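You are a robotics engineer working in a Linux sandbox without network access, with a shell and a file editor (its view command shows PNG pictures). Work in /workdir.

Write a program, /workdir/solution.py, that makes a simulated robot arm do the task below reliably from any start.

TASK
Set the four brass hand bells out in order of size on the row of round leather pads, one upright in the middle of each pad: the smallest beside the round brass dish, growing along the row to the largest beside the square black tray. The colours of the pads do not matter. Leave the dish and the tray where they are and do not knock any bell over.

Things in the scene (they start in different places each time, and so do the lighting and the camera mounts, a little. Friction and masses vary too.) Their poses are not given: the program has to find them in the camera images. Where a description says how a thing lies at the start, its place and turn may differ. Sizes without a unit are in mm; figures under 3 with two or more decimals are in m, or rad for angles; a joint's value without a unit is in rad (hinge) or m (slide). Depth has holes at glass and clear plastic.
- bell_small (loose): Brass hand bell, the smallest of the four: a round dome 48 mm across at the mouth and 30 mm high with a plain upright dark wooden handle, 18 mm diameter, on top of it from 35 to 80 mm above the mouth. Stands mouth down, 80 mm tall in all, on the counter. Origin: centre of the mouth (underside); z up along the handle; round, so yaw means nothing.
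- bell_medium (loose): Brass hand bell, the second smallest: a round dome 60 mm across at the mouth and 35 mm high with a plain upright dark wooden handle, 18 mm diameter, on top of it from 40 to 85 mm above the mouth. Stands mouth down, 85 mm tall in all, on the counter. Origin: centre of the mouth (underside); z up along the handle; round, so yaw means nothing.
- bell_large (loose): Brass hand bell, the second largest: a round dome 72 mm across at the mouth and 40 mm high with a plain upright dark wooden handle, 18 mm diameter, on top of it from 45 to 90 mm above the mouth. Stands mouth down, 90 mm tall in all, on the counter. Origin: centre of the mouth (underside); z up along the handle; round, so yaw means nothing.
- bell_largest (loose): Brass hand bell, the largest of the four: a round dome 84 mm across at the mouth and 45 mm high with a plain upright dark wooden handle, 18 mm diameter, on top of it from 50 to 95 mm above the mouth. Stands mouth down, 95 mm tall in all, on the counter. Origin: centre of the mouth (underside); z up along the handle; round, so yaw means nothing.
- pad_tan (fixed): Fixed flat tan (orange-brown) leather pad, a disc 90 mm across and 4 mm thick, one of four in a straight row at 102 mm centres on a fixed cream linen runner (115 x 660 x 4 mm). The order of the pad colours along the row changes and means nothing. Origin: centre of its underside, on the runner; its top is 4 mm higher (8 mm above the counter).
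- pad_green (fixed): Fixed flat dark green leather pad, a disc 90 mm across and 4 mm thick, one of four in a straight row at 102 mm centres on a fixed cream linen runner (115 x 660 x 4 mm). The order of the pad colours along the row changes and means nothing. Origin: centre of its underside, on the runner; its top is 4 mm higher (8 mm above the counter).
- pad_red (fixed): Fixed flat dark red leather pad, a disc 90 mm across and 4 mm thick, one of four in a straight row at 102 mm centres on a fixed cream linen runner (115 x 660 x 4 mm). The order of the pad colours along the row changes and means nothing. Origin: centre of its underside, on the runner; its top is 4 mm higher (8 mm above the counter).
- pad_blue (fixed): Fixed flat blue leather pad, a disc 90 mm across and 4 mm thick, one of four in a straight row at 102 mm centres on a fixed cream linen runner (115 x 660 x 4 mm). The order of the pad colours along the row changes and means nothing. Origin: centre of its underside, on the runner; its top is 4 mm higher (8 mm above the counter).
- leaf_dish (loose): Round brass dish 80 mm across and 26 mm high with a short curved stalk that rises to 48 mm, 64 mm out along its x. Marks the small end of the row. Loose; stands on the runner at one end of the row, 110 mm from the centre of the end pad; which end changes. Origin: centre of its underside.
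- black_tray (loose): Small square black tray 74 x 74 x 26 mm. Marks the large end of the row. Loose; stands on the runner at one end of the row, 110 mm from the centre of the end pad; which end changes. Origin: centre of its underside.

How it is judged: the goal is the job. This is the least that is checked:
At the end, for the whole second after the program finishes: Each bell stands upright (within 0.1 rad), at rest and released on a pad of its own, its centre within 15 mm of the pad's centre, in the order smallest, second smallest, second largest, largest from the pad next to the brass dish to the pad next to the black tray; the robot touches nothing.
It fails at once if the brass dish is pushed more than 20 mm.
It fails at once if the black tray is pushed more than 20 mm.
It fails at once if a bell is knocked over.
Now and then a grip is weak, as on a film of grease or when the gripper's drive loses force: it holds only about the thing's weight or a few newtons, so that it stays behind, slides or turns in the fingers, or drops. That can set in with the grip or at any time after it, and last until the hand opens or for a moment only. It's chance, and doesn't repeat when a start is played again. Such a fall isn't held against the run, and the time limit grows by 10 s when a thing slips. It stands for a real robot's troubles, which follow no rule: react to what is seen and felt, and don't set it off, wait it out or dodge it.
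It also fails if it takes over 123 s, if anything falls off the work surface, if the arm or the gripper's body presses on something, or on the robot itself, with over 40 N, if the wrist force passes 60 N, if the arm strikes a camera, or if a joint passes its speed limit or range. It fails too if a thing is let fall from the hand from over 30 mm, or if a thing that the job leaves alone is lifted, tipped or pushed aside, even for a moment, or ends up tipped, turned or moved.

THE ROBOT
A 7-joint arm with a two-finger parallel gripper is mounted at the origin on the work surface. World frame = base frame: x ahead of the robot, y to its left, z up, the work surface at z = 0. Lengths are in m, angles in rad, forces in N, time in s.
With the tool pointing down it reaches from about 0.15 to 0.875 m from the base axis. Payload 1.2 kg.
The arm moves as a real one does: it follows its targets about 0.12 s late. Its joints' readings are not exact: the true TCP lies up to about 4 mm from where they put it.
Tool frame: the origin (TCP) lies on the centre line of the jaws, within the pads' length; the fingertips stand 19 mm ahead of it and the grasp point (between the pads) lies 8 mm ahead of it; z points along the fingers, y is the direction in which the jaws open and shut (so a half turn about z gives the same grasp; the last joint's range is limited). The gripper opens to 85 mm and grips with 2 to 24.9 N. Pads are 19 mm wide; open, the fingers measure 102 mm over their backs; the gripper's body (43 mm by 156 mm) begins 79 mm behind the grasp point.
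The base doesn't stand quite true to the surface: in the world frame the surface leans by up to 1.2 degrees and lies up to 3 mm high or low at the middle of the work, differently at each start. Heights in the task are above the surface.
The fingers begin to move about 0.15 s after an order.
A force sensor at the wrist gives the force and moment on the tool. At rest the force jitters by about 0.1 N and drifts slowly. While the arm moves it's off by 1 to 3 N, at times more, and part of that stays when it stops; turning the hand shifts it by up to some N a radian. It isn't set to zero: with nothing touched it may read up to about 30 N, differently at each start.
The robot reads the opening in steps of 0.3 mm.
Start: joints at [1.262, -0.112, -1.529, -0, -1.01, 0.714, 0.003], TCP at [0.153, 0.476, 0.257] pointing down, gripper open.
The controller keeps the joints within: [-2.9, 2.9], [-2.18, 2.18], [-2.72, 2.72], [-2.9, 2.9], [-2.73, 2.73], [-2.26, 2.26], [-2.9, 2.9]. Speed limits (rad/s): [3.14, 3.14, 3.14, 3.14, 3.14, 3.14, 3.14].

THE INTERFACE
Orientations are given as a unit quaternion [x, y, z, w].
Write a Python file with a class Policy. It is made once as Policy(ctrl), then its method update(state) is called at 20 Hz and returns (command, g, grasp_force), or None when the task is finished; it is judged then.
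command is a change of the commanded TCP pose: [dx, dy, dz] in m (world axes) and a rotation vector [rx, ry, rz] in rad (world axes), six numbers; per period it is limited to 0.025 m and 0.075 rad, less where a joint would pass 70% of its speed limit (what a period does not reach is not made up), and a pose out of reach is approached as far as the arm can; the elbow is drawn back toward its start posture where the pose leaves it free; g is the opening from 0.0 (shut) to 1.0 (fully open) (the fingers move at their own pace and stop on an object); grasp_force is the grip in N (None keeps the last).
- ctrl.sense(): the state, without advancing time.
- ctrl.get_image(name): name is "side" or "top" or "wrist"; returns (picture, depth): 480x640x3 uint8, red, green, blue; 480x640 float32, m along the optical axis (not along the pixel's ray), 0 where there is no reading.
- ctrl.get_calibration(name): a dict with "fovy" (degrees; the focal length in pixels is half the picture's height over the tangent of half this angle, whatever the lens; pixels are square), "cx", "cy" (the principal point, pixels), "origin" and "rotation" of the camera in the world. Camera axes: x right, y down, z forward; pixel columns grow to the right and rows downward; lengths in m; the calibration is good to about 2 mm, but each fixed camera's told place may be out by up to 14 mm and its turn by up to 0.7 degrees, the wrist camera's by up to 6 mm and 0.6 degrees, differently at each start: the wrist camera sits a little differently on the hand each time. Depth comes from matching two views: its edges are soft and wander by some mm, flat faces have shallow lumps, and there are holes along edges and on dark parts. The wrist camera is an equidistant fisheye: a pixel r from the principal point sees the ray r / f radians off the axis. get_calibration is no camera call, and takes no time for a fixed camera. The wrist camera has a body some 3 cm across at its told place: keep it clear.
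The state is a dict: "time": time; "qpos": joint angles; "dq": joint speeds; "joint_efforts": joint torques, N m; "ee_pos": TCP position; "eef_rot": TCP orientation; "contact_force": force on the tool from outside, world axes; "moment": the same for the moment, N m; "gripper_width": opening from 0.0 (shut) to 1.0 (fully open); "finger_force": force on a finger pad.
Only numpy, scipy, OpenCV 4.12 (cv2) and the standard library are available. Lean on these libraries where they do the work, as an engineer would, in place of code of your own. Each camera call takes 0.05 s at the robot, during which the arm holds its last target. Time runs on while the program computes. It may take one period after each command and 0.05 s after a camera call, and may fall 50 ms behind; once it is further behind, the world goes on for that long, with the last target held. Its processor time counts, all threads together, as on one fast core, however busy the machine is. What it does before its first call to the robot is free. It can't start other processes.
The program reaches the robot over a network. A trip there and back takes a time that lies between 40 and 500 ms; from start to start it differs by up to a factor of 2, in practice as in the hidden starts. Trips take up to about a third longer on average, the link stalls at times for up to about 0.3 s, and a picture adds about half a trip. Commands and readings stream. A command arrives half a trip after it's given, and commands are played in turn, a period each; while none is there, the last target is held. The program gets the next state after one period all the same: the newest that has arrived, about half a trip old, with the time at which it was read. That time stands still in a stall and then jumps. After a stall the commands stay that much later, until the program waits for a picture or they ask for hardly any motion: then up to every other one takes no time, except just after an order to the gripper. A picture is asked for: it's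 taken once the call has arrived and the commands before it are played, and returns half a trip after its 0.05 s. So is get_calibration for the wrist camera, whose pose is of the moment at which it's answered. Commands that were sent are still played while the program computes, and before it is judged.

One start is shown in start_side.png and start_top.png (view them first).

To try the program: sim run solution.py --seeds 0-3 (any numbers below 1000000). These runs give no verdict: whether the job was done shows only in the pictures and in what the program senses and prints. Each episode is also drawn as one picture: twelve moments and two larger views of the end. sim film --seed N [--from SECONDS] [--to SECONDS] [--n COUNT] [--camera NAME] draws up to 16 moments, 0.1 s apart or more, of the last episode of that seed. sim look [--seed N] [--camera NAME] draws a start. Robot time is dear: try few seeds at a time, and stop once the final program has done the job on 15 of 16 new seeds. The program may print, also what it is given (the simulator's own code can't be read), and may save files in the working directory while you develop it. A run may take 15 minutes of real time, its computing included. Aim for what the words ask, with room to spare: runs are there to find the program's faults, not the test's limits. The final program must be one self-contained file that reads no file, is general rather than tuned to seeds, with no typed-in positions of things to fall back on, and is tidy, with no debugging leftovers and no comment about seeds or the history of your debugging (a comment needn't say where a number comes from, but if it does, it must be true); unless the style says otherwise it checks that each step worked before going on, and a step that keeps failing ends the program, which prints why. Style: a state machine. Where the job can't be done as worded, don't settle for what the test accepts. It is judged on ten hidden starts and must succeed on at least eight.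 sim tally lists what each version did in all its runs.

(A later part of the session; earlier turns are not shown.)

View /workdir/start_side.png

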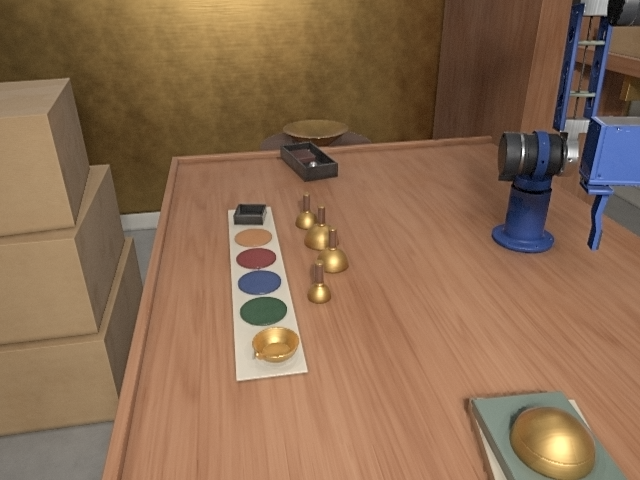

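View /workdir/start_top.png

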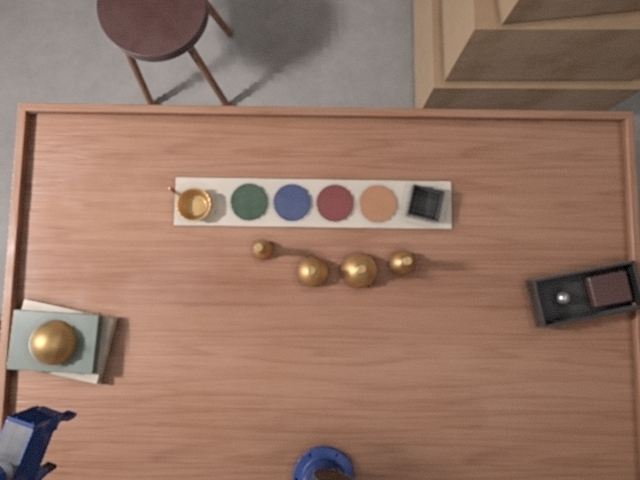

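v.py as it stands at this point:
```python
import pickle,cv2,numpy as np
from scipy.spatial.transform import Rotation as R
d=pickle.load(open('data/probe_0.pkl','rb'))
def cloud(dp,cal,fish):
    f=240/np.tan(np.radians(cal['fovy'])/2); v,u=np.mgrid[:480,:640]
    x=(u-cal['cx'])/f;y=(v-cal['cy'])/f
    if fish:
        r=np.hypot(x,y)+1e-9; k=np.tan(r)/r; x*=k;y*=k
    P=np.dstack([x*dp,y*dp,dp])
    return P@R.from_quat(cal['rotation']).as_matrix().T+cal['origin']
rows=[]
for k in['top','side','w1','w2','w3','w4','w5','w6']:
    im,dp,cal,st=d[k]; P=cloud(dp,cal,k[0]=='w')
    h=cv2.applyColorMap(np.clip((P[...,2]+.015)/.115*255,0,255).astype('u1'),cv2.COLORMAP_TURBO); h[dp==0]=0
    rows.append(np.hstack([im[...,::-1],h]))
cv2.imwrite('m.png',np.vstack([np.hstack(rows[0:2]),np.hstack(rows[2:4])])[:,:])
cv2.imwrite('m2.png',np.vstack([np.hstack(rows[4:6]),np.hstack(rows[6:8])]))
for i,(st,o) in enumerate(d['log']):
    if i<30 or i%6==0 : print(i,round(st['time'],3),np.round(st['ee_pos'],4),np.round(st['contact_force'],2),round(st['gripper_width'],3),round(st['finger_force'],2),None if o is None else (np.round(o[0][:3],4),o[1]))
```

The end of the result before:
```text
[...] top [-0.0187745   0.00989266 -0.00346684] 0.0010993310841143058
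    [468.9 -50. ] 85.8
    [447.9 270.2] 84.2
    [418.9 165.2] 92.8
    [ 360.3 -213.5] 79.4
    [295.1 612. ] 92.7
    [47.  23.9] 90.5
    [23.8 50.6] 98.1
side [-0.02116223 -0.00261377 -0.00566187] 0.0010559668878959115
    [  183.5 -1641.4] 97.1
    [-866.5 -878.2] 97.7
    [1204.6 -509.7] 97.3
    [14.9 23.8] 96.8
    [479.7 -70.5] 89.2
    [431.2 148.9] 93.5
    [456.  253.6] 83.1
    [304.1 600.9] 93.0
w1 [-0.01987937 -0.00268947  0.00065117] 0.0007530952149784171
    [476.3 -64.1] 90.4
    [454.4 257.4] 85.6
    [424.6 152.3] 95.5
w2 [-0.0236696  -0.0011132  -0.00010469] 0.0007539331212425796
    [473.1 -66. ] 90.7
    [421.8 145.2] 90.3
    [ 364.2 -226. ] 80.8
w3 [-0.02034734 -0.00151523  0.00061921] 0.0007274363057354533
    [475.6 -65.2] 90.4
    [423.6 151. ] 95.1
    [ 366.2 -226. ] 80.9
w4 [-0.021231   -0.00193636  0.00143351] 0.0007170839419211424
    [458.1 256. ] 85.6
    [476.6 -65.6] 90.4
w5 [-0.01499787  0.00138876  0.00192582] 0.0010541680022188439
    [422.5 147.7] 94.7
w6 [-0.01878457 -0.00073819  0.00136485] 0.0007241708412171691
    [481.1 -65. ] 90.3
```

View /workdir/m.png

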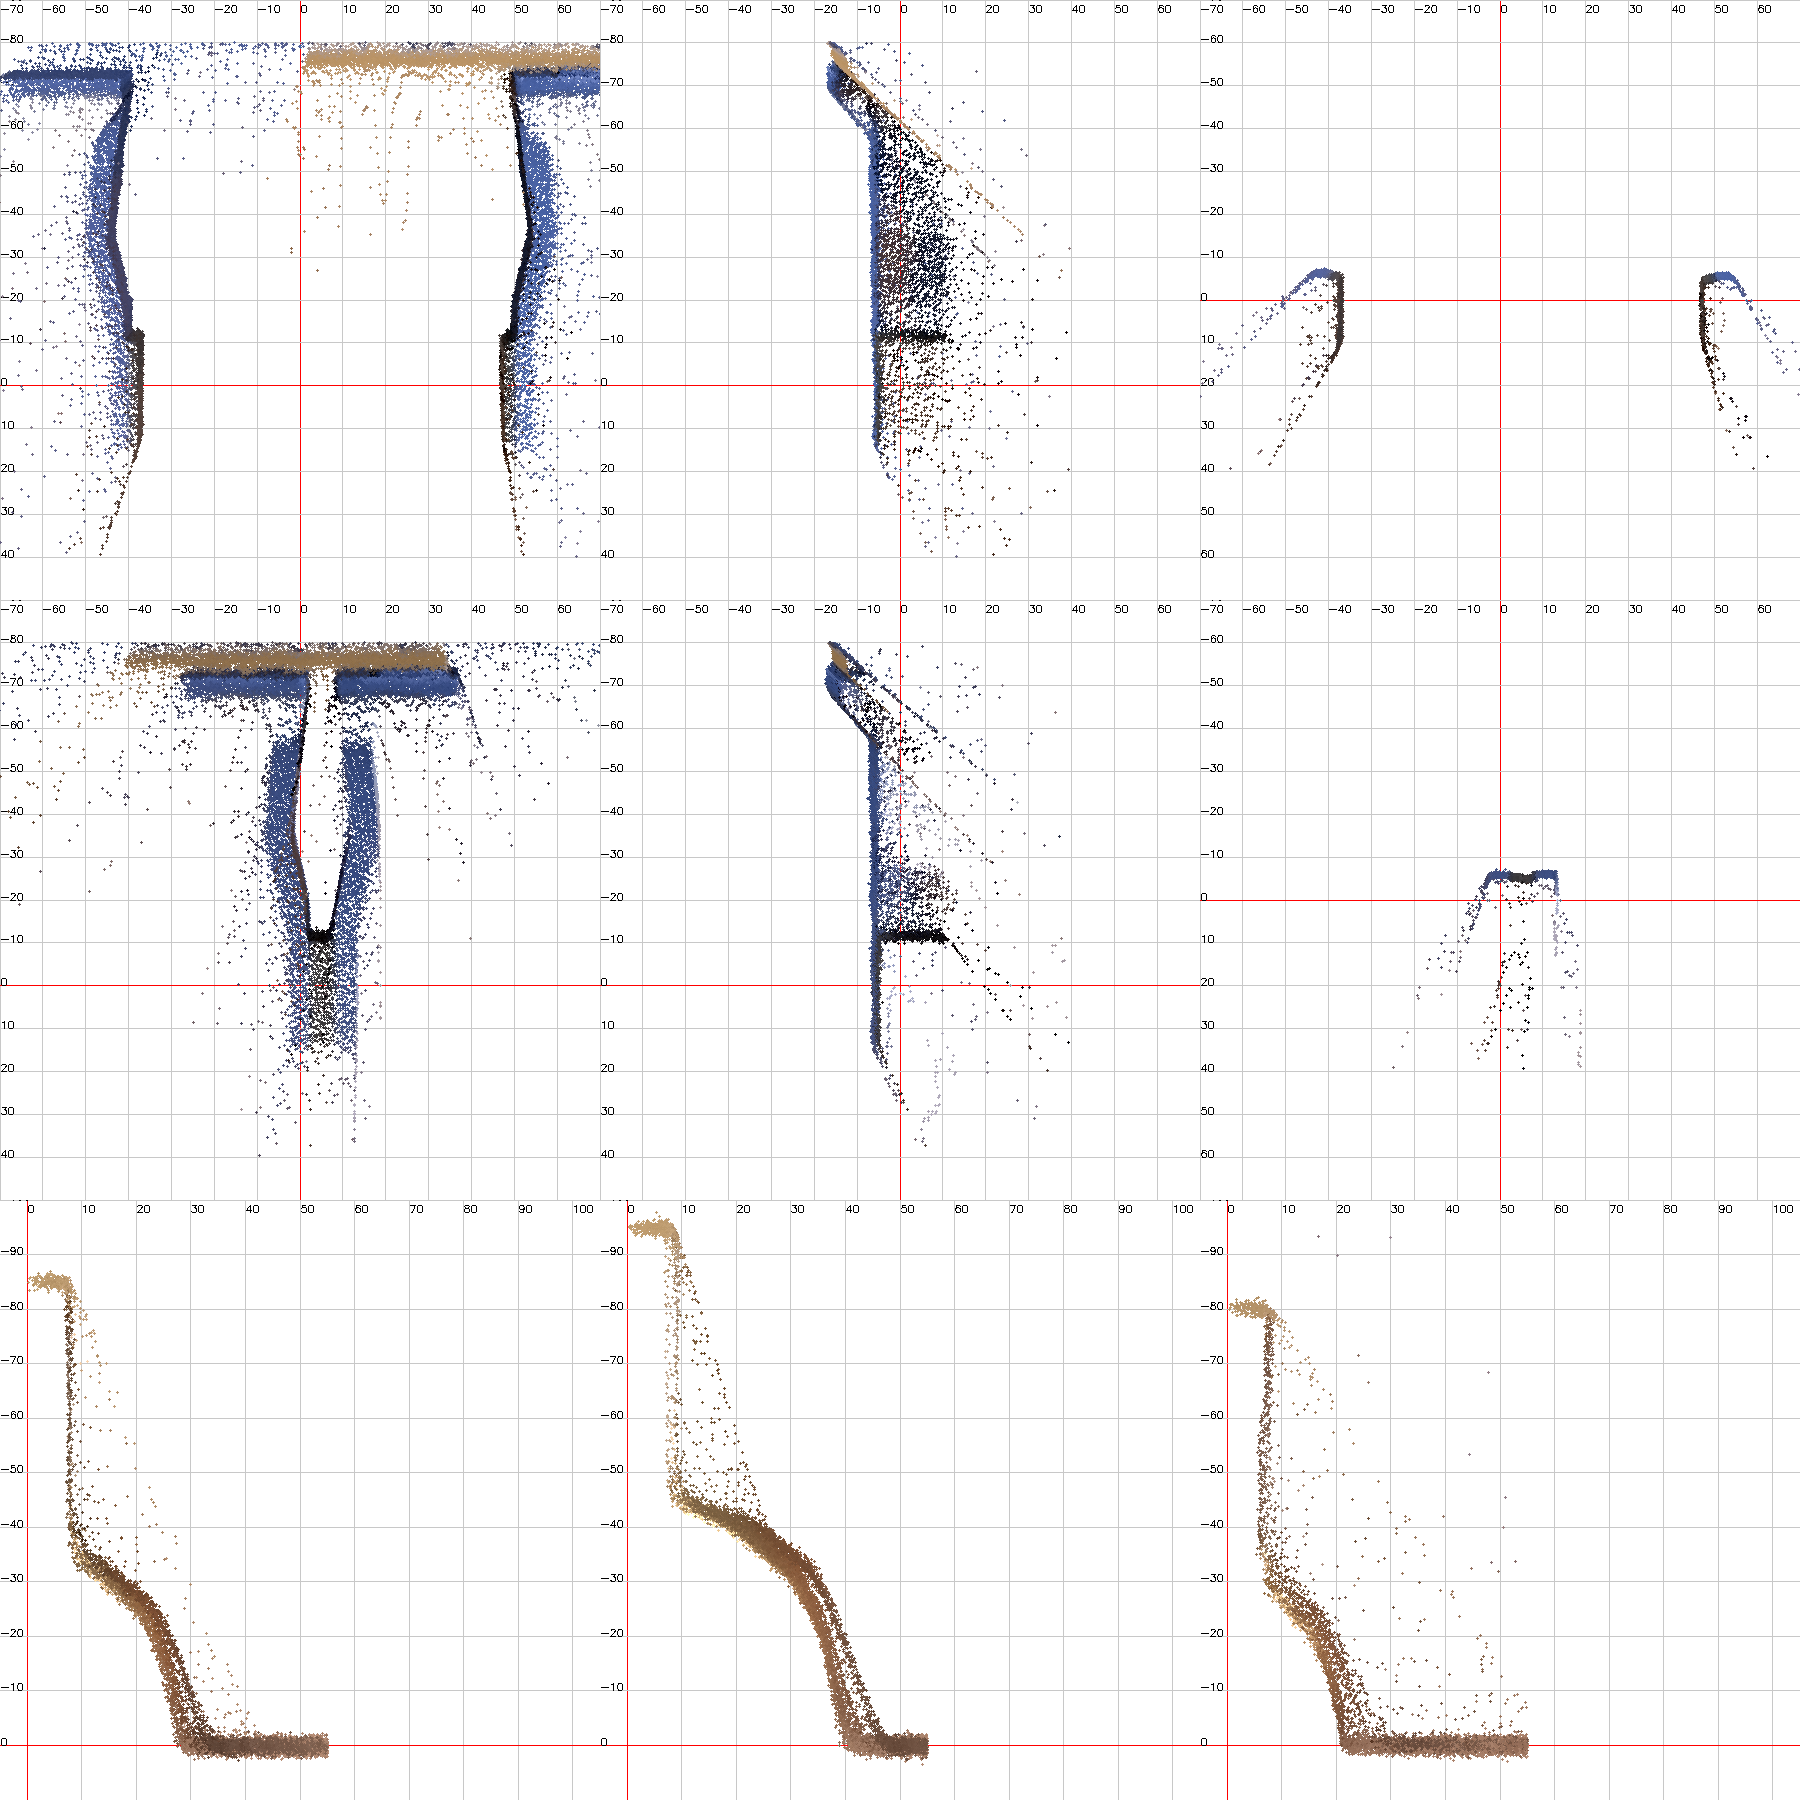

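```bash
cd /workdir; cat > solution.py <<'E'
"""Set four hand bells out by size on a row of pads, from the brass dish to the black tray.

The top camera gives a first map; the wrist camera measures each bell and the pads from close
by. A bell is carried low, around the other things, and is looked at after every short hop, so
that one that slips has only a little way to go and can be set down and taken afresh.
"""
from collections import Counter, deque
from dataclasses import dataclass
from enum import Enum, auto

import cv2
import numpy as np
from scipy.optimize import least_squares, linear_sum_assignment
from scipy.sparse.csgraph import dijkstra
from scipy.spatial.transform import Rotation

# The things (m).
BELL_SIZES = (("smallest", 0.024, 0.030), ("second smallest", 0.030, 0.035),
              ("second largest", 0.036, 0.040), ("largest", 0.042, 0.045))
HANDLE_RADIUS = 0.009
HANDLE_TOP = 0.050              # above the dome
PAD_RADIUS = 0.045
PAD_PLACES = (np.arange(4) - 1.5) * 0.102
PAD_TOP = 0.008
RUNNER_HALF = np.array([0.330, 0.0575])
RUNNER_TOP = 0.004
MARKER_PLACE = PAD_PLACES[-1] + 0.110
DISH_REACH = 0.068              # with its stalk, whichever way that points
TRAY_REACH = 0.053

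# The robot.
PERIOD = 0.05
FULL_OPENING = 0.085
FINGERTIP = 0.019               # ahead of the TCP
FINGER_HALF_WIDTH = 0.009
REACH = (0.20, 0.82)
HAND_DOWN = Rotation.from_matrix(np.diag([-1.0, 1.0, -1.0]))    # wrist camera on the far side
UP = np.array([0.0, 0.0, 1.0])

# The way of working.
OVERVIEW_HEIGHT = 0.23          # TCP above the counter
TRAVEL_HEIGHT = 0.15
CARRY_HEIGHT = 0.018            # a carried bell's rim above the counter
GRIP_HEIGHT = 0.014             # fingertips above the dome
WORK_OPENING = 0.052
GRIP_FORCE = 20.0
HOP = 0.035                     # carried between two looks at the bell
CLEARANCES = (0.022, 0.010)     # around obstacles: preferred, least
SLIDE_LIMIT = 0.003
TURN_LIMIT = 0.10
BUMP_FORCE = 10.0
TOUCH_FORCE = 2.5
CENTRED = 0.006
UPRIGHT = 0.07
MAX_TRIES = 5


class Failure(Exception):
    """The job can't go on; the message says why."""


def planar_turn(angle):
    return np.array([[np.cos(angle), -np.sin(angle)], [np.sin(angle), np.cos(angle)]])


def distance(a, b):
    """Horizontal distance."""
    return np.linalg.norm(a[..., :2] - b[..., :2], axis=-1)


# ---------------------------------------------------------------- what is known of the scene

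@dataclass
class BellPose:
    mouth: np.ndarray
    axis: np.ndarray

    @property
    def tilt(self):
        return np.arccos(np.clip(self.axis[2], -1.0, 1.0))


@dataclass(eq=False)
class Bell:
    rank: int
    name: str
    radius: float
    dome: float
    pose: BellPose = None
    placed: bool = False

    def lowest_point(self):
        return self.pose.mouth - UP * self.radius * np.sin(self.pose.tilt)

    def surface_distance(self, points, pose):
        """Signed distance from points to the bell: half an ellipsoid and a cylinder."""
        offset = points - pose.mouth
        z = offset @ pose.axis
        rho = np.linalg.norm(offset - np.outer(z, pose.axis), axis=1) + 1e-9
        a, b = rho / self.radius, np.maximum(z, 0.0) / self.dome
        scale = np.hypot(a, b)
        dome = (scale - 1.0) * scale / np.hypot(a / self.radius, b / self.dome)
        side, top = rho - HANDLE_RADIUS, z - self.dome - HANDLE_TOP
        handle = (np.hypot(np.maximum(side, 0.0), np.maximum(top, 0.0))
                  + np.minimum(np.maximum(side, top), 0.0))
        return np.minimum(dome, handle)


@dataclass
class Row:
    """The runner with its pads; the angle points from the dish to the tray."""
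    centre: np.ndarray
    angle: float

    def to_world(self, local):
        return self.centre + np.asarray(local) @ planar_turn(self.angle).T

    def to_local(self, xy):
        return (xy - self.centre) @ planar_turn(self.angle)

    def pad(self, rank):
        return self.to_world([PAD_PLACES[rank], 0.0])

    def beyond_pads(self, xy):
        """Signed distance to the edge of the nearest pad."""
        local = self.to_local(xy)
        along = np.abs(local[..., :1] - PAD_PLACES).min(axis=-1)
        return np.hypot(along, local[..., 1]) - PAD_RADIUS

    def relief(self, xy, radius=0.0):
        """Height above the counter of what a disc at xy would rest on."""
        on_runner = (np.abs(self.to_local(xy)) < RUNNER_HALF + radius).all(axis=-1)
        return np.where(self.beyond_pads(xy) < radius, PAD_TOP, on_runner * RUNNER_TOP)


@dataclass
class Plane:
    coefficients: np.ndarray

    def z(self, xy):
        return xy[..., :2] @ self.coefficients[:2] + self.coefficients[2]

    def at(self, xy, height):
        """The points that lie at a height above the plane, over xy."""
        return np.concatenate([xy[..., :2], (self.z(xy) + height)[..., None]], axis=-1)

    def height(self, points):
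        return points[..., 2] - self.z(points)


# ---------------------------------------------------------------- seeing

class Lens:
    def __init__(self, calibration, fisheye, stride):
        self.focal = 240.0 / np.tan(np.radians(calibration["fovy"]) / 2.0)
        self.centre = np.array([calibration["cx"], calibration["cy"]])
        self.fisheye, self.stride = fisheye, stride
        pixels = np.dstack(np.meshgrid(np.arange(0, 640, stride), np.arange(0, 480, stride)))
        slope = (pixels - self.centre) / self.focal
        if fisheye:
            angle = np.linalg.norm(slope, axis=-1, keepdims=True) + 1e-9
            slope *= np.tan(angle) / angle
        self.rays = np.dstack([slope, np.ones(slope.shape[:2])])

    def unproject(self, depth):
        depth = depth[::self.stride, ::self.stride]
        return self.rays * np.where(depth > 0, depth, np.nan)[..., None]

    def project(self, points):
        slope = points[..., :2] / np.maximum(points[..., 2:], 1e-3)
        if self.fisheye:
            tangent = np.linalg.norm(slope, axis=-1, keepdims=True) + 1e-9
            slope = slope * np.arctan(tangent) / tangent
        return self.centre + self.focal * slope


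class View:
    """A picture with its points in the world (NaN where there is none) and the counter's plane."""

    def __init__(self, lens, picture, points, origin, rotation, row):
        self.lens, self.picture = lens, picture
        self.origin, self.rotation = origin, rotation.as_matrix()
        self.points = points @ self.rotation.T + origin
        self.level(row)

    def level(self, row):
        """Fit the counter's plane, allowing for the runner and pads if they are known."""
        points = self.points.reshape(-1, 3)[::11]
        points = points[np.abs(points[:, 2]) < 0.035]
        if len(points) < 200:
            raise Failure("the counter is not in view")
        z = points[:, 2] - (row.relief(points[:, :2]) if row else 0.0)
        design = np.c_[points[:, :2], np.ones(len(points))]
        near = np.ones(len(points), bool)
        for band in (0.012, 0.006, 0.003, 0.002, 0.002, 0.002):
            coefficients = np.linalg.lstsq(design[near], z[near], rcond=None)[0]
            near = np.abs(design @ coefficients - z) < band
        self.plane = Plane(coefficients)
        self.heights = self.plane.height(self.points)

    def pixels(self, xy, height):
        local = (self.plane.at(xy, height) - self.origin) @ self.rotation
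        return self.lens.project(local).astype(np.float32)

    def colours(self, xy, height):
        """The colours seen at a 2-D array of places."""
        return cv2.remap(self.picture, self.pixels(xy, height), None, cv2.INTER_LINEAR,
                         borderMode=cv2.BORDER_REPLICATE).astype(np.float32)

    def unhidden(self, xy, height):
        """Which of a 2-D array of places are in the picture with nothing in front of them."""
        seen = cv2.remap(self.heights.astype(np.float32),
                         self.pixels(xy, height) / self.lens.stride, None, cv2.INTER_NEAREST,
                         borderMode=cv2.BORDER_CONSTANT, borderValue=1.0)
        return seen < height + 0.005

    def around(self, xy, radius, least_height, most=1500):
        points = self.points[(distance(self.points, xy) < radius)
                             & (self.heights > least_height) & (self.heights < 0.13)]
        return points[::len(points) // most + 1]


def centred_grid(half_size, cell):
    xs, ys = (np.arange(-round(h / cell), round(h / cell) + 1) * cell for h in half_size)
    return np.dstack(np.meshgrid(xs, ys))


def search_row(view, centre, half_span, angles):
    """Find the pale runner with six darker discs on it, by template matching."""
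    cell = 0.004
    local = centred_grid(RUNNER_HALF + 0.016, cell)
    template = Row(np.zeros(2), 0.0).relief(local) == RUNNER_TOP
    template &= np.hypot(np.abs(local[..., 0]) - MARKER_PLACE, local[..., 1]) > 0.040
    template = template.astype(np.float32)
    span = centred_grid((half_span, half_span), cell)
    area = centred_grid(local[-1, -1] + span[-1, -1], cell)
    reach = centred_grid([np.linalg.norm(area[-1, -1])] * 2, cell)
    plan = view.colours(centre + reach, RUNNER_TOP).min(axis=2)
    best_score, best = 0.4, None
    for angle in angles:
        frame = Row(centre, angle)
        cells = ((frame.to_world(area) - centre - reach[0, 0]) / cell).astype(np.float32)
        scores = cv2.matchTemplate(cv2.remap(plan, cells, None, cv2.INTER_LINEAR), template,
                                   cv2.TM_CCOEFF_NORMED)
        _, score, _, (column, line) = cv2.minMaxLoc(scores)
        if score > best_score:
            best_score, best = score, Row(frame.to_world(span[line, column]), angle)
    return best


def refine_row(view, row):
    """Fit the row to the visible edges of its pads; None if too few of them show."""
    turns = np.linspace(0.0, 2.0 * np.pi, 72, endpoint=False)
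    spokes = np.c_[np.cos(turns), np.sin(turns)]
    radii = PAD_RADIUS + np.linspace(-0.010, 0.010, 41)
    places = np.concatenate([row.pad(rank) + spokes[:, None] * radii[:, None]
                             for rank in range(4)])
    colours = view.colours(places, PAD_TOP) + 1.0
    paleness = colours.min(axis=2) / colours.max(axis=2)
    rise = cv2.blur(paleness[:, 6:] - paleness[:, :-6], (5, 1))
    lines, steepest = np.arange(len(places)), rise.argmax(axis=1)
    unhidden = view.unhidden(places, PAD_TOP)
    good = (rise[lines, steepest] > 0.06) & unhidden[lines, steepest] & unhidden[lines, steepest + 6]
    edges = places[lines, steepest + 3][good]
    if len(edges) < 50:
        return None
    fit = least_squares(lambda p: Row(p[:2], p[2]).beyond_pads(edges), [*row.centre, row.angle],
                        loss="cauchy", f_scale=0.0015, x_scale=[0.01, 0.01, 0.05])
    on_edge = np.abs(fit.fun) < 0.0025
    pads_seen = (np.bincount(lines[good][on_edge] // len(turns)) >= 15).sum()
    return Row(fit.x[:2], fit.x[2]) if on_edge.mean() > 0.6 and pads_seen >= 2 else None


def orient_row(view, row):
    """Turn the row to point from the brass dish to the black tray; None if that is unclear."""
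    patch = centred_grid((0.022, 0.022), 0.002)
    brassiness = []
    for end in (-MARKER_PLACE, MARKER_PLACE):
        colours = view.colours(row.to_world(patch + [end, 0.0]), 0.015)
        brassiness.append(np.median(colours[..., 0] - colours[..., 2]))
    if abs(brassiness[0] - brassiness[1]) < 15:
        return None
    return row if brassiness[0] > brassiness[1] else Row(row.centre, row.angle + np.pi)


def handle_tops(view):
    """Places of slim things that are about as tall as a bell."""
    tall = (view.heights > 0.062) & (view.heights < 0.115)
    count, labels, stats, _ = cv2.connectedComponentsWithStats(tall.astype(np.uint8))
    tops = []
    for label in 1 + np.flatnonzero(stats[1:count, cv2.CC_STAT_AREA] >= 10):
        points = view.points[labels == label]
        if np.ptp(points[:, :2], axis=0).max() < 0.05:
            cap = points[points[:, 2] > np.percentile(points[:, 2], 90) - 0.004]
            tops.append(np.median(cap[:, :2], axis=0))
    return tops


def fit_standing_bell(view, bell, xy, floor):
    """Fit an upright bell and the floor around it; returns its pose and the mean misfit."""
    points = view.around(xy, 0.050, -0.010)
    above_floor = view.plane.height(points) - floor

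    def pose(p):
        return BellPose(view.plane.at(p, floor), UP)

    fit = least_squares(lambda p: np.minimum(bell.surface_distance(points, pose(p)), above_floor),
                        xy, loss="soft_l1", f_scale=0.002, x_scale=0.01, max_nfev=12)
    return pose(fit.x), np.minimum(np.abs(fit.fun), 0.010).mean()


def survey_bells(view, bells, row):
    """Poses of all four bells, told apart by their size; None if they aren't all there."""
    tops = [xy for xy in handle_tops(view) if REACH[0] < np.linalg.norm(xy) < REACH[1]]
    if len(tops) < len(bells):
        return None
    fits = [[fit_standing_bell(view, bell, xy, row.relief(xy)) for xy in tops] for bell in bells]
    misfits = np.array([[misfit for _, misfit in line] for line in fits])
    ranks, choices = linear_sum_assignment(misfits)
    if misfits[ranks, choices].max() > 0.004:
        return None
    return [fits[rank][choice][0] for rank, choice in zip(ranks, choices)]


def fit_bell(view, bell, guess):
    """Fit a bell's place and tilt to the wrist camera's points; None if they don't match it."""
    def pose(p):
        axis = np.array([p[3], p[4], 1.0])
        return BellPose(p[:3], axis / np.linalg.norm(axis))

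    p = np.r_[guess.mouth, guess.axis[:2] / guess.axis[2]]
    for margin, loss in ((0.015, "soft_l1"), (0.006, "cauchy")):
        points = view.around(p, bell.radius + margin, PAD_TOP + 0.004)
        if len(points) < 100:
            return None
        fit = least_squares(lambda q: bell.surface_distance(points, pose(q)), p, loss=loss,
                            f_scale=0.001, x_scale=[0.01, 0.01, 0.01, 0.2, 0.2], ftol=1e-3,
                            max_nfev=25)
        p = fit.x
    return pose(p) if (np.abs(fit.fun) < 0.002).mean() > 0.7 else None


def finger_offset(points, opening):
    """How far the fingers' points (tool frame) lie across the tool from where the fingers are."""
    x, y, z = points[np.abs(points[..., 0]) < 0.025].T
    shanks = (z > -0.045) & (z < 0.005) & (np.abs(np.abs(y) - opening / 2) < 0.020)
    if shanks.sum() < 200:
        return None
    front = np.percentile(x[shanks], 20)
    faces = shanks & (z > -0.004) & (x > front + 0.003) & (x < front + 0.013)
    sides = [sign * y[faces & (sign * y > 0)] for sign in (1, -1)]
    if min(map(len, sides)) < 10:
        return None
    left, right = (np.percentile(side, 30) for side in sides)
    if abs(left + right - opening) > 0.004:
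        return None
    return np.array([front + FINGER_HALF_WIDTH, (left - right) / 2, 0.0])


# ---------------------------------------------------------------- finding a way

def plan_route(start, goal, radius, obstacles, clutter, clearance):
    """Shortest way for a disc among round obstacles (rows of x, y, radius), as hops; or None.

    An obstacle that is nearer than the clearance at the start or goal may stay that near on the
    first or last leg. Clutter is kept clear of as well, but no way is sought around it.
    """
    turns = np.linspace(0.0, 2.0 * np.pi, 16, endpoint=False)
    ring = np.c_[np.cos(turns), np.sin(turns)] * 1.03
    nodes = np.concatenate([o[:2] + ring * (o[2] + radius + clearance) for o in obstacles])
    extent = np.linalg.norm(nodes, axis=1)
    nodes = np.vstack([start, goal, nodes[(extent > REACH[0]) & (extent < REACH[1])]])
    legs = nodes[None] - nodes[:, None]
    lengths = np.linalg.norm(legs, axis=2) + 1e-9
    free = np.ones(lengths.shape, bool)
    for obstacle in np.vstack([obstacles, clutter]):
        keep_off = obstacle[2] + radius + clearance
        offsets = obstacle[:2] - nodes
        allowed = np.full(len(nodes), keep_off)
        allowed[:2] = np.minimum(keep_off, np.linalg.norm(offsets[:2], axis=1) - 1e-4)
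        share = np.clip((legs * offsets[:, None]).sum(axis=2) / lengths ** 2, 0.0, 1.0)
        nearest = np.linalg.norm(offsets[:, None] - share[..., None] * legs, axis=2)
        free &= nearest >= np.minimum.outer(allowed, allowed)
    costs, previous = dijkstra(np.where(free, lengths, 0.0), indices=1, return_predecessors=True)
    if not np.isfinite(costs[0]):
        return None
    corners = [0]
    while corners[-1] != 1:
        corners.append(previous[corners[-1]])
    travelled = costs[0] - costs[corners]
    stops = np.linspace(0.0, costs[0], int(costs[0] / HOP) + 2)[1:]
    return np.c_[np.interp(stops, travelled, nodes[corners, 0]),
                 np.interp(stops, travelled, nodes[corners, 1])]


# ---------------------------------------------------------------- moving

class Arm:
    """Motions, as generators that yield one command a period."""

    def __init__(self, state):
        self.state = state
        self.history = deque([state], maxlen=12)
        self.target, self.target_rotation = self.position, self.rotation
        self.opening = FULL_OPENING

    def observe(self, state):
        self.state = state
        if state["time"] > self.history[-1]["time"]:
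            self.history.append(state)

    @property
    def position(self):
        return np.array(self.state["ee_pos"])

    @property
    def rotation(self):
        return Rotation.from_quat(self.state["eef_rot"])

    @property
    def width(self):
        return self.state["gripper_width"] * FULL_OPENING

    def force(self, readings=2):
        return np.mean([s["contact_force"] for s in list(self.history)[-readings:]], axis=0)

    def steady(self, key, tolerance, seconds=0.15):
        since = self.state["time"] - seconds - PERIOD / 2
        values = [s[key] for s in self.history if s["time"] >= since]
        return len(values) >= 3 and np.max(np.ptp(values, axis=0)) < tolerance

    def bump_guard(self):
        """A test that turns true when the hand meets something."""
        rest = self.force(4)
        return lambda: np.linalg.norm(self.force() - rest) > BUMP_FORCE

    def step(self, shift=(0.0, 0.0, 0.0), turn=(0.0, 0.0, 0.0)):
        self.target = self.target + shift
        self.target_rotation = Rotation.from_rotvec(turn) * self.target_rotation
        return np.r_[shift, turn], self.opening / FULL_OPENING, GRIP_FORCE

    def move(self, goal, speed=0.4, acceleration=1.0, stop=None):
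        """Move in a line, hand down; False if the stop test cut the move short."""
        shift = goal - self.target
        turn = (HAND_DOWN * self.target_rotation.inv()).as_rotvec()
        length = np.linalg.norm(shift)
        seconds = max(1.5 * length / speed, np.sqrt(6.0 * length / acceleration),
                      1.5 * np.linalg.norm(turn) / 1.1)
        phase = np.linspace(0.0, 1.0, int(seconds / PERIOD) + 2)
        for share in np.diff(3.0 * phase ** 2 - 2.0 * phase ** 3):
            if stop and stop():
                return False
            yield self.step(shift * share, turn * share)
        return True

    def settle(self, tolerance=0.003, stop=None):
        """Wait for the arm to rest at its target; False if it doesn't or the stop test says so."""
        deadline = self.state["time"] + 1.5
        while self.state["time"] < deadline:
            if stop and stop():
                return False
            yield self.step()
            if (np.linalg.norm(self.position - self.target) < tolerance
                    and self.steady("ee_pos", 0.001)):
                return True
        return False

    def travel(self, goal):
        """Move through free space and arrive; a lasting error is taken into the target."""
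        for _ in range(3):
            yield from self.move(goal)
            if (yield from self.settle()):
                return
            self.target, self.target_rotation = self.position, self.rotation
        raise Failure(f"the arm does not reach {np.round(goal, 3)}")

    def open(self):
        self.opening = WORK_OPENING
        deadline = self.state["time"] + 3.0
        while self.width < WORK_OPENING - 0.004:
            if self.state["time"] > deadline:
                raise Failure("the gripper does not open")
            yield self.step()

    def close(self):
        self.opening = 0.0
        deadline = self.state["time"] + 2.5
        while self.state["time"] < deadline:
            yield self.step()
            if self.width < WORK_OPENING / 2 and self.steady("gripper_width", 0.006):
                return

    def handle_between_fingers(self):
        return abs(self.width - 2.0 * HANDLE_RADIUS) < 0.004

    def grip_is_firm(self):
        force = max(s["finger_force"] for s in list(self.history)[-2:])
        return self.handle_between_fingers() and force > GRIP_FORCE / 3


class Eyes:
    def __init__(self, ctrl):
        self.ctrl = ctrl
        self.top = ctrl.get_calibration("top")
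        self.top_lens = Lens(self.top, fisheye=False, stride=1)
        wrist = ctrl.get_calibration("wrist")
        self.wrist_lens = Lens(wrist, fisheye=True, stride=2)
        position, rotation = self.hand_pose()
        self.mount_origin = rotation.inv().apply(wrist["origin"] - position)
        self.mount_rotation = rotation.inv() * Rotation.from_quat(wrist["rotation"])

    def hand_pose(self):
        state = self.ctrl.sense()
        return np.array(state["ee_pos"]), Rotation.from_quat(state["eef_rot"])

    def in_tool_frame(self, points):
        return points @ self.mount_rotation.as_matrix().T + self.mount_origin

    def correct_mount(self, opening):
        """Shift the wrist camera's mount so that it sees the fingers where they are."""
        points = self.wrist_lens.unproject(self.ctrl.get_image("wrist")[1])
        offset = finger_offset(self.in_tool_frame(points), opening)
        if offset is None or np.linalg.norm(offset) > 0.012:
            return False
        self.mount_origin = self.mount_origin - offset
        return True

    def top_view(self):
        picture, depth = self.ctrl.get_image("top")
        return View(self.top_lens, picture, self.top_lens.unproject(depth),
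                    np.array(self.top["origin"]), Rotation.from_quat(self.top["rotation"]), None)

    def wrist_view(self, row):
        """A wrist view without the hand's own points, and the TCP's position at that moment."""
        picture, depth = self.ctrl.get_image("wrist")
        position, rotation = self.hand_pose()
        points = self.wrist_lens.unproject(depth)
        x, y, z = np.moveaxis(self.in_tool_frame(points), -1, 0)
        fingers = (z < FINGERTIP + 0.008) & (np.abs(x) < 0.016) & (np.abs(y) > 0.006)
        points[fingers | (z < -0.032)] = np.nan
        return View(self.wrist_lens, picture, points, position + rotation.apply(self.mount_origin),
                    rotation * self.mount_rotation, row), position


# ---------------------------------------------------------------- the state machine

class State(Enum):
    CALIBRATE = auto()      # correct the wrist camera's mount
    SURVEY = auto()         # map the scene with the top camera
    REGISTER = auto()       # bring the map into the arm's frame with the wrist camera
    CHOOSE = auto()         # pick the next bell
    INSPECT = auto()        # look at it from above: is it placed, or where is its handle?
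    GRASP = auto()
    LIFT = auto()
    CARRY = auto()          # one hop and a look at the bell in the hand
    CENTRE = auto()         # bring it over the middle of its pad
    SET_DOWN = auto()
    RELEASE = auto()
    PARK = auto()           # clear the top camera's view for a new survey
    VERIFY = auto()         # look over the finished row
    DONE = auto()


class Policy:
    """Each state is the method of its name; it returns the next state, and yields if it moves."""

    def __init__(self, ctrl):
        self.arm = Arm(ctrl.sense())
        self.eyes = Eyes(ctrl)
        self.home = self.arm.position
        self.bells = [Bell(rank, *size) for rank, size in enumerate(BELL_SIZES)]
        self.row = self.plane = self.clutter = None
        self.bell = None            # the one being worked on
        self.hops = deque()
        self.hang = None            # from the TCP to the held bell's mouth
        self.grasp_hang = self.grasp_tilt = None
        self.setbacks = Counter()
        self.commands = self.run()

    def update(self, state):
        self.arm.observe(state)
        return next(self.commands, None)

    def run(self):
        state = State.CALIBRATE
        try:
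            while state is not State.DONE:
                outcome = getattr(self, state.name.lower())()
                state = outcome if isinstance(outcome, State) else (yield from outcome)
        except Failure as failure:
            self.say(f"giving up in {state.name}: {failure}")

    def say(self, message):
        print(f"{self.arm.state['time']:6.1f} s  {message}")

    def retry(self, state, reason):
        """Go to a state to recover from a setback, unless that setback keeps coming."""
        self.setbacks[reason] += 1
        if self.setbacks[reason] >= MAX_TRIES:
            raise Failure(f"{reason}, {MAX_TRIES} times")
        self.say(reason)
        return state

    # States.

    def calibrate(self):
        if not self.eyes.correct_mount(self.arm.width):
            return self.retry(State.CALIBRATE, "the wrist camera does not make out the fingers")
        return State.SURVEY

    def survey(self):
        view = self.eyes.top_view()
        row = search_row(view, np.array([np.mean(REACH), 0.0]), 0.30,
                         np.radians(np.arange(0, 180, 2)))
        row = row and refine_row(view, row)
        row = row and orient_row(view, row)
        if row is None:
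            return self.retry(State.SURVEY, "the row with its dish and tray is not found")
        poses = survey_bells(view, self.bells, row)
        if poses is None:
            return self.retry(State.SURVEY, "four standing bells are not found")
        for bell, pose in zip(self.bells, poses):
            bell.pose = pose
        self.row, self.plane = row, view.plane
        self.clutter = self.find_clutter(view)
        return State.REGISTER

    def register(self):
        yield from self.arm.travel(self.overview_position())
        view, _ = self.eyes.wrist_view(None)
        row = search_row(view, self.row.centre, 0.044, self.row.angle + np.radians([-1, 0, 1]))
        if row:
            view.level(row)
            row = refine_row(view, row)
        if row is None:
            return self.retry(State.REGISTER, "the wrist camera does not find the row")
        for bell in self.bells:
            xy = row.to_world(self.row.to_local(bell.pose.mouth[:2]))
            bell.pose = BellPose(view.plane.at(xy, row.relief(xy)), UP)
        self.clutter[:, :2] = row.to_world(self.row.to_local(self.clutter[:, :2]))
        self.row, self.plane = row, view.plane
        return State.CHOOSE

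    def choose(self):
        waiting = [bell for bell in self.bells if not bell.placed]
        if not waiting:
            return State.VERIFY
        for clearance in CLEARANCES:
            routes = {bell: self.route(bell, clearance) for bell in waiting}
            open_routes = {bell: len(hops) for bell, hops in routes.items() if hops is not None}
            if open_routes:
                self.bell = min(open_routes, key=open_routes.get)
                return State.INSPECT
        raise Failure("no bell has a clear way to its pad")

    def inspect(self):
        bell = self.bell
        self.arm.opening = WORK_OPENING
        yield from self.arm.travel(self.plane.at(bell.pose.mouth, TRAVEL_HEIGHT))
        view, _ = self.measure_row()
        if bell not in self.sight_standing_bells(view):
            return self.retry(State.PARK, f"the {bell.name} bell is not where it should be")
        bell.placed = self.is_placed(bell)
        if bell.placed:
            self.say(f"the {bell.name} bell stands {self.off_centre(bell) * 1e3:.1f} mm from "
                     f"its pad's centre")
            return State.CHOOSE
        for clearance in CLEARANCES:
            hops = self.route(bell, clearance)
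            if hops is not None:
                self.hops = deque(hops)
                return State.GRASP
        return self.retry(State.CHOOSE, f"the {bell.name} bell has no clear way to its pad")

    def grasp(self):
        arm, bell = self.arm, self.bell
        self.setbacks[bell] += 1
        if self.setbacks[bell] > MAX_TRIES:
            raise Failure(f"the {bell.name} bell is not on its pad after {MAX_TRIES} grasps")
        goal = bell.pose.mouth + bell.pose.axis * (bell.dome + GRIP_HEIGHT + FINGERTIP)
        bumped = arm.bump_guard()
        if not ((yield from arm.move(goal, speed=0.15, stop=bumped))
                and (yield from arm.settle(stop=bumped))):
            return self.retry(State.RELEASE, f"the way down to the {bell.name} bell is blocked")
        yield from arm.close()
        if not arm.handle_between_fingers():
            return self.retry(State.RELEASE, f"the fingers miss the {bell.name} bell's handle")
        self.hang = self.grasp_hang = bell.pose.mouth - arm.position
        self.grasp_tilt = bell.pose.tilt
        return State.LIFT

    def lift(self):
        arm = self.arm
        yield from arm.move(self.carry_position(arm.target[:2] + self.hang[:2]), acceleration=0.5)
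        yield from arm.settle()
        return self.check_hold(*self.eyes.wrist_view(self.row), State.CARRY)

    def carry(self):
        arm = self.arm
        bumped = arm.bump_guard()
        if not (yield from arm.move(self.carry_position(self.hops.popleft()),
                                    stop=lambda: bumped() or not arm.grip_is_firm())):
            return self.retry(State.SET_DOWN, f"the {self.bell.name} bell's hop is cut short")
        if not self.hops:
            return State.CENTRE
        return self.check_hold(*self.eyes.wrist_view(self.row), State.CARRY)

    def centre(self):
        arm, bell = self.arm, self.bell
        for _ in range(3):
            yield from arm.settle()
            following = self.check_hold(*self.measure_row(), State.CENTRE)
            if following is not State.CENTRE:
                return following
            error = self.row.pad(bell.rank) - bell.pose.mouth[:2]
            yield from arm.move(np.r_[arm.position[:2] + error, arm.target[2]])
            if np.linalg.norm(error) < CENTRED:
                break
        return State.SET_DOWN

    def set_down(self):
        """Lower the bell where it is until it is felt to touch, or must be touching."""
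        arm, bell = self.arm, self.bell
        yield from arm.settle()
        view, position = self.eyes.wrist_view(self.row)
        self.sight_held_bell(view, position)
        if not arm.handle_between_fingers():
            return State.RELEASE
        support = self.row.relief(bell.pose.mouth[:2], bell.radius)
        gap = self.plane.height(bell.lowest_point()) - support
        lowest = position[2] - gap - 0.003
        rest = arm.force(4)[2]
        if gap > 0.003:
            yield from arm.move(np.r_[arm.target[:2], position[2] - gap + 0.002],
                                acceleration=0.3, stop=arm.bump_guard())
        while arm.target[2] > lowest and arm.force()[2] - rest < TOUCH_FORCE:
            yield arm.step((0.0, 0.0, -0.0004))
        return State.RELEASE

    def release(self):
        arm = self.arm
        if arm.width > HANDLE_RADIUS:       # empty, shut fingers are drawn up before they open
            yield from arm.open()
        yield from arm.move(self.plane.at(arm.target, TRAVEL_HEIGHT), speed=0.2)
        return State.INSPECT

    def park(self):
        yield from self.arm.travel(self.plane.at(self.arm.target, OVERVIEW_HEIGHT))
        yield from self.arm.travel(self.home)
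        return State.SURVEY

    def verify(self):
        yield from self.arm.travel(self.overview_position())
        view, _ = self.measure_row()
        seen = self.sight_standing_bells(view)
        for bell in self.bells:
            bell.placed = bell in seen and self.is_placed(bell)
        if not all(bell.placed for bell in self.bells):
            return self.retry(State.CHOOSE, "the finished row does not look right")
        offsets = ", ".join(f"{self.off_centre(bell) * 1e3:.1f}" for bell in self.bells)
        self.say(f"done: from the dish to the tray the bells stand {offsets} mm off centre")
        return State.DONE

    # Measuring.

    def find_clutter(self, view):
        """Small discs that cover whatever else stands near the bells and the row."""
        cell = 0.025
        xy = view.points[(view.heights > 0.018) & (view.heights < 0.12)][:, :2]
        things = self.obstacles(None)
        gaps = (distance(xy[:, None], things) - things[:, 2]).min(axis=1)
        xy = xy[(gaps > 0.020) & (gaps < 0.16)]
        cells, counts = np.unique(np.round(xy / cell), axis=0, return_counts=True)
        cells = cells[counts >= 8]
        return np.c_[cells * cell, np.full(len(cells), 0.75 * cell)]

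    def measure_row(self):
        """Take a wrist view, with the arm at rest, and correct the plane and the row by it."""
        view, position = self.eyes.wrist_view(self.row)
        self.plane = view.plane
        self.row = refine_row(view, self.row) or self.row
        return view, position

    def sight_standing_bells(self, view):
        """Update the poses of the bells that are seen standing, and return those bells."""
        seen = []
        for top in handle_tops(view):
            bell = min(self.bells, key=lambda b: distance(b.pose.mouth, top))
            if distance(bell.pose.mouth, top) > 0.06:
                continue
            support = self.row.relief(top, bell.radius)
            pose = fit_bell(view, bell, BellPose(view.plane.at(top, support), UP))
            if pose and pose.tilt < 0.3 and -0.003 < view.plane.height(pose.mouth) < support + 0.003:
                bell.pose = pose
                seen.append(bell)
        return seen

    def sight_held_bell(self, view, position):
        """Update the held bell's pose; False if it isn't seen, in the hand or just below it."""
        bell = self.bell
        self.plane = view.plane
        bell.pose = BellPose(position + self.hang, bell.pose.axis)
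        sunk = BellPose(view.plane.at(bell.pose.mouth, RUNNER_TOP), UP)
        pose = fit_bell(view, bell, bell.pose) or fit_bell(view, bell, sunk)
        if pose:
            bell.pose, self.hang = pose, pose.mouth - position
        return pose is not None

    def check_hold(self, view, position, following):
        """The following state if the bell hangs as it was grasped, else the way to a new grasp."""
        bell = self.bell
        if not self.sight_held_bell(view, position):
            trouble = "is not seen in the hand"
        elif self.grasp_hang[2] - self.hang[2] > SLIDE_LIMIT:
            trouble = "has slid in the fingers"
        elif bell.pose.tilt > self.grasp_tilt + TURN_LIMIT:
            trouble = "has turned in the fingers"
        elif not self.arm.grip_is_firm():
            trouble = "is only weakly held"
        else:
            return following
        return self.retry(State.SET_DOWN, f"the {bell.name} bell {trouble}")

    # Geometry.

    def overview_position(self):
        return self.plane.at(self.row.centre - [0.03, 0.0], OVERVIEW_HEIGHT)

    def carry_position(self, xy):
        """The TCP's position that has the held bell at its carrying height over xy."""
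        droop = self.bell.radius * np.sin(self.bell.pose.tilt)
        return self.plane.at(xy, CARRY_HEIGHT + droop) - self.hang

    def obstacles(self, moving):
        return np.array([[*bell.pose.mouth[:2], bell.radius]
                         for bell in self.bells if bell is not moving]
                        + [[*self.row.to_world([-MARKER_PLACE, 0.0]), DISH_REACH],
                           [*self.row.to_world([MARKER_PLACE, 0.0]), TRAY_REACH]])

    def route(self, bell, clearance):
        goal, obstacles = self.row.pad(bell.rank), self.obstacles(bell)
        if (distance(obstacles, goal) - obstacles[:, 2] - bell.radius).min() < CLEARANCES[-1]:
            return None
        return plan_route(bell.pose.mouth[:2], goal, bell.radius, obstacles, self.clutter, clearance)

    def off_centre(self, bell):
        return distance(bell.pose.mouth, self.row.pad(bell.rank))

    def is_placed(self, bell):
        return self.off_centre(bell) < CENTRED and bell.pose.tilt < UPRIGHT
E
cat > off.py <<'E'
import pickle,time,numpy as np, solution as S
from solution import *
d=pickle.load(open('data/probe_0.pkl','rb'))
class C:
    k='wrist'
    def sense(s): return d[s.k][3]
    def get_calibration(s,n): return d[n][2]
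    def get_image(s,n): return d[s.k if n=='wrist' else n][:2]
c=C(); p=Policy(c); m=p.eyes.mount_origin.copy()
t=time.process_time(); print(p.calibrate(), m-p.eyes.mount_origin,time.process_time()-t)
t=time.process_time(); print(p.survey(),p.row,[b.pose.mouth for b in p.bells],len(p.clutter),time.process_time()-t)
v=p.eyes.top_view(); print(np.round([[fit_standing_bell(v,b,a.pose.mouth[:2],0)[1]*1e3 for a in p.bells] for b in p.bells],2))
c.k='w4'; v,_=p.eyes.wrist_view(None); row=search_row(v,p.row.centre,.044,p.row.angle+np.radians([-1,0,1])); print(row); v.level(row); row=refine_row(v,row); print(row)
for b in p.bells: b.pose.mouth[:2]=row.to_world(p.row.to_local(b.pose.mouth[:2])); print(b.pose.mouth)
p.row=row
for k in 'w1 w2 w3 w4 w5 w6'.split():
    c.k=k; t=time.process_time(); v,_=p.eyes.wrist_view(p.row); t1=time.process_time(); print(k,refine_row(v,p.row)); t2=time.process_time()
    for b in p.sight_standing_bells(v): print('   ',b.name,np.round(b.pose.mouth*1e3,1),round(v.plane.height(b.pose.mouth)*1e3,1),np.round(b.pose.axis,3))
    print(t1-t,t2-t1,time.process_time()-t2)
t=time.process_time(); print(p.choose(),p.bell.name,time.process_time()-t,[len(p.route(b,.022)) for b in p.bells])
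E
OMP_NUM_THREADS=1 OPENBLAS_NUM_THREADS=1 python3 off.py
```

```text
State.SURVEY [0.00329134 0.00503184 0.        ] 0.0038785669999999994
State.REGISTER Row(centre=array([0.6071275 , 0.13646925]), angle=np.float64(1.7883357596465619)) [array([ 0.36044782, -0.21350092, -0.00298946]), array([ 4.47041841e-01,  2.73088834e-01, -2.97040283e-04]), array([ 0.47027276, -0.05010244, -0.00368834]), array([ 0.41678559,  0.16724936, -0.00065594])] 20 0.467939369
[[2.02 3.15 5.43 7.31]
 [2.31 1.99 3.68 6.92]
 [3.8  2.74 1.73 4.99]
 [5.52 4.69 3.84 1.92]]
Row(centre=array([0.61271556, 0.11312887]), angle=np.float64(1.8057890521665052))
Row(centre=array([0.61374814, 0.11445798]), angle=np.float64(1.8007770413472868))
[ 0.37144152 -0.23855404 -0.00298946]
[ 4.51975197e-01  2.49075364e-01 -2.97040283e-04]
[ 0.47922513 -0.07380188 -0.00368834]
[ 0.42303803  0.14286766 -0.00065594]
w1 Row(centre=array([0.61483034, 0.11474996]), angle=np.float64(1.7927248707237167))
    second largest [477.5 -72.    2.1] 0.9 [ 0.025 -0.002  1.   ]
    second smallest [455.6 252.8   1.5] 0.7 [0.02  0.015 1.   ]
    largest [424.9 147.    3. ] 1.3 [0.032 0.006 0.999]
0.0071643430000001285 0.005211349999999948 0.03276145199999991
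w2 Row(centre=array([0.61113333, 0.11499356]), angle=np.float64(1.7968028536841054))
    second largest [474.5 -70.2   1.5] 0.9 [0.026 0.008 1.   ]
    largest [422.4 149.1   2.8] 1.1 [ 0.018 -0.003  1.   ]
    smallest [ 364.2 -232.2    4.1] 0.6 [ 0.036 -0.01   0.999]
0.005211850000000018 0.006448052000000093 0.034239154999999855
w3 Row(centre=array([0.6131705 , 0.11477966]), angle=np.float64(1.8017164375937673))
    second largest [476.2 -71.2   2.2] 1.0 [ 0.029 -0.003  1.   ]
    largest [423.4 147.5   3. ] 1.2 [0.016 0.003 1.   ]
    smallest [ 366.4 -233.4    4.2] 0.2 [0.031 0.008 0.999]
0.005228859999999891 0.005653311000000105 0.033870312999999985
w4 Row(centre=array([0.61370477, 0.11439574]), angle=np.float64(1.8010690394386024))
    second smallest [453.1 253.2   3. ] 1.0 [ 0.02  -0.002  1.   ]
    second largest [476.1 -71.9   3.5] 1.3 [ 0.013 -0.001  1.   ]
0.005185329999999988 0.004587619000000043 0.023206336000000105
w5 Row(centre=array([0.61360727, 0.11411119]), angle=np.float64(1.8014885230720652))
    largest [423.4 146.4   4.1] 1.3 [0.02  0.001 1.   ]
0.004647848999999926 0.004702529000000011 0.01318921400000006
w6 Row(centre=array([0.61411846, 0.11429646]), angle=np.float64(1.8010908522877462))
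    second largest [476.5 -71.5   2.9] 1.0 [ 0.02  -0.002  1.   ]
0.004620049000000126 0.004462038999999862 0.014060555000000141
State.INSPECT largest 0.03321559400000007 [11, 8, 8, 6]
```

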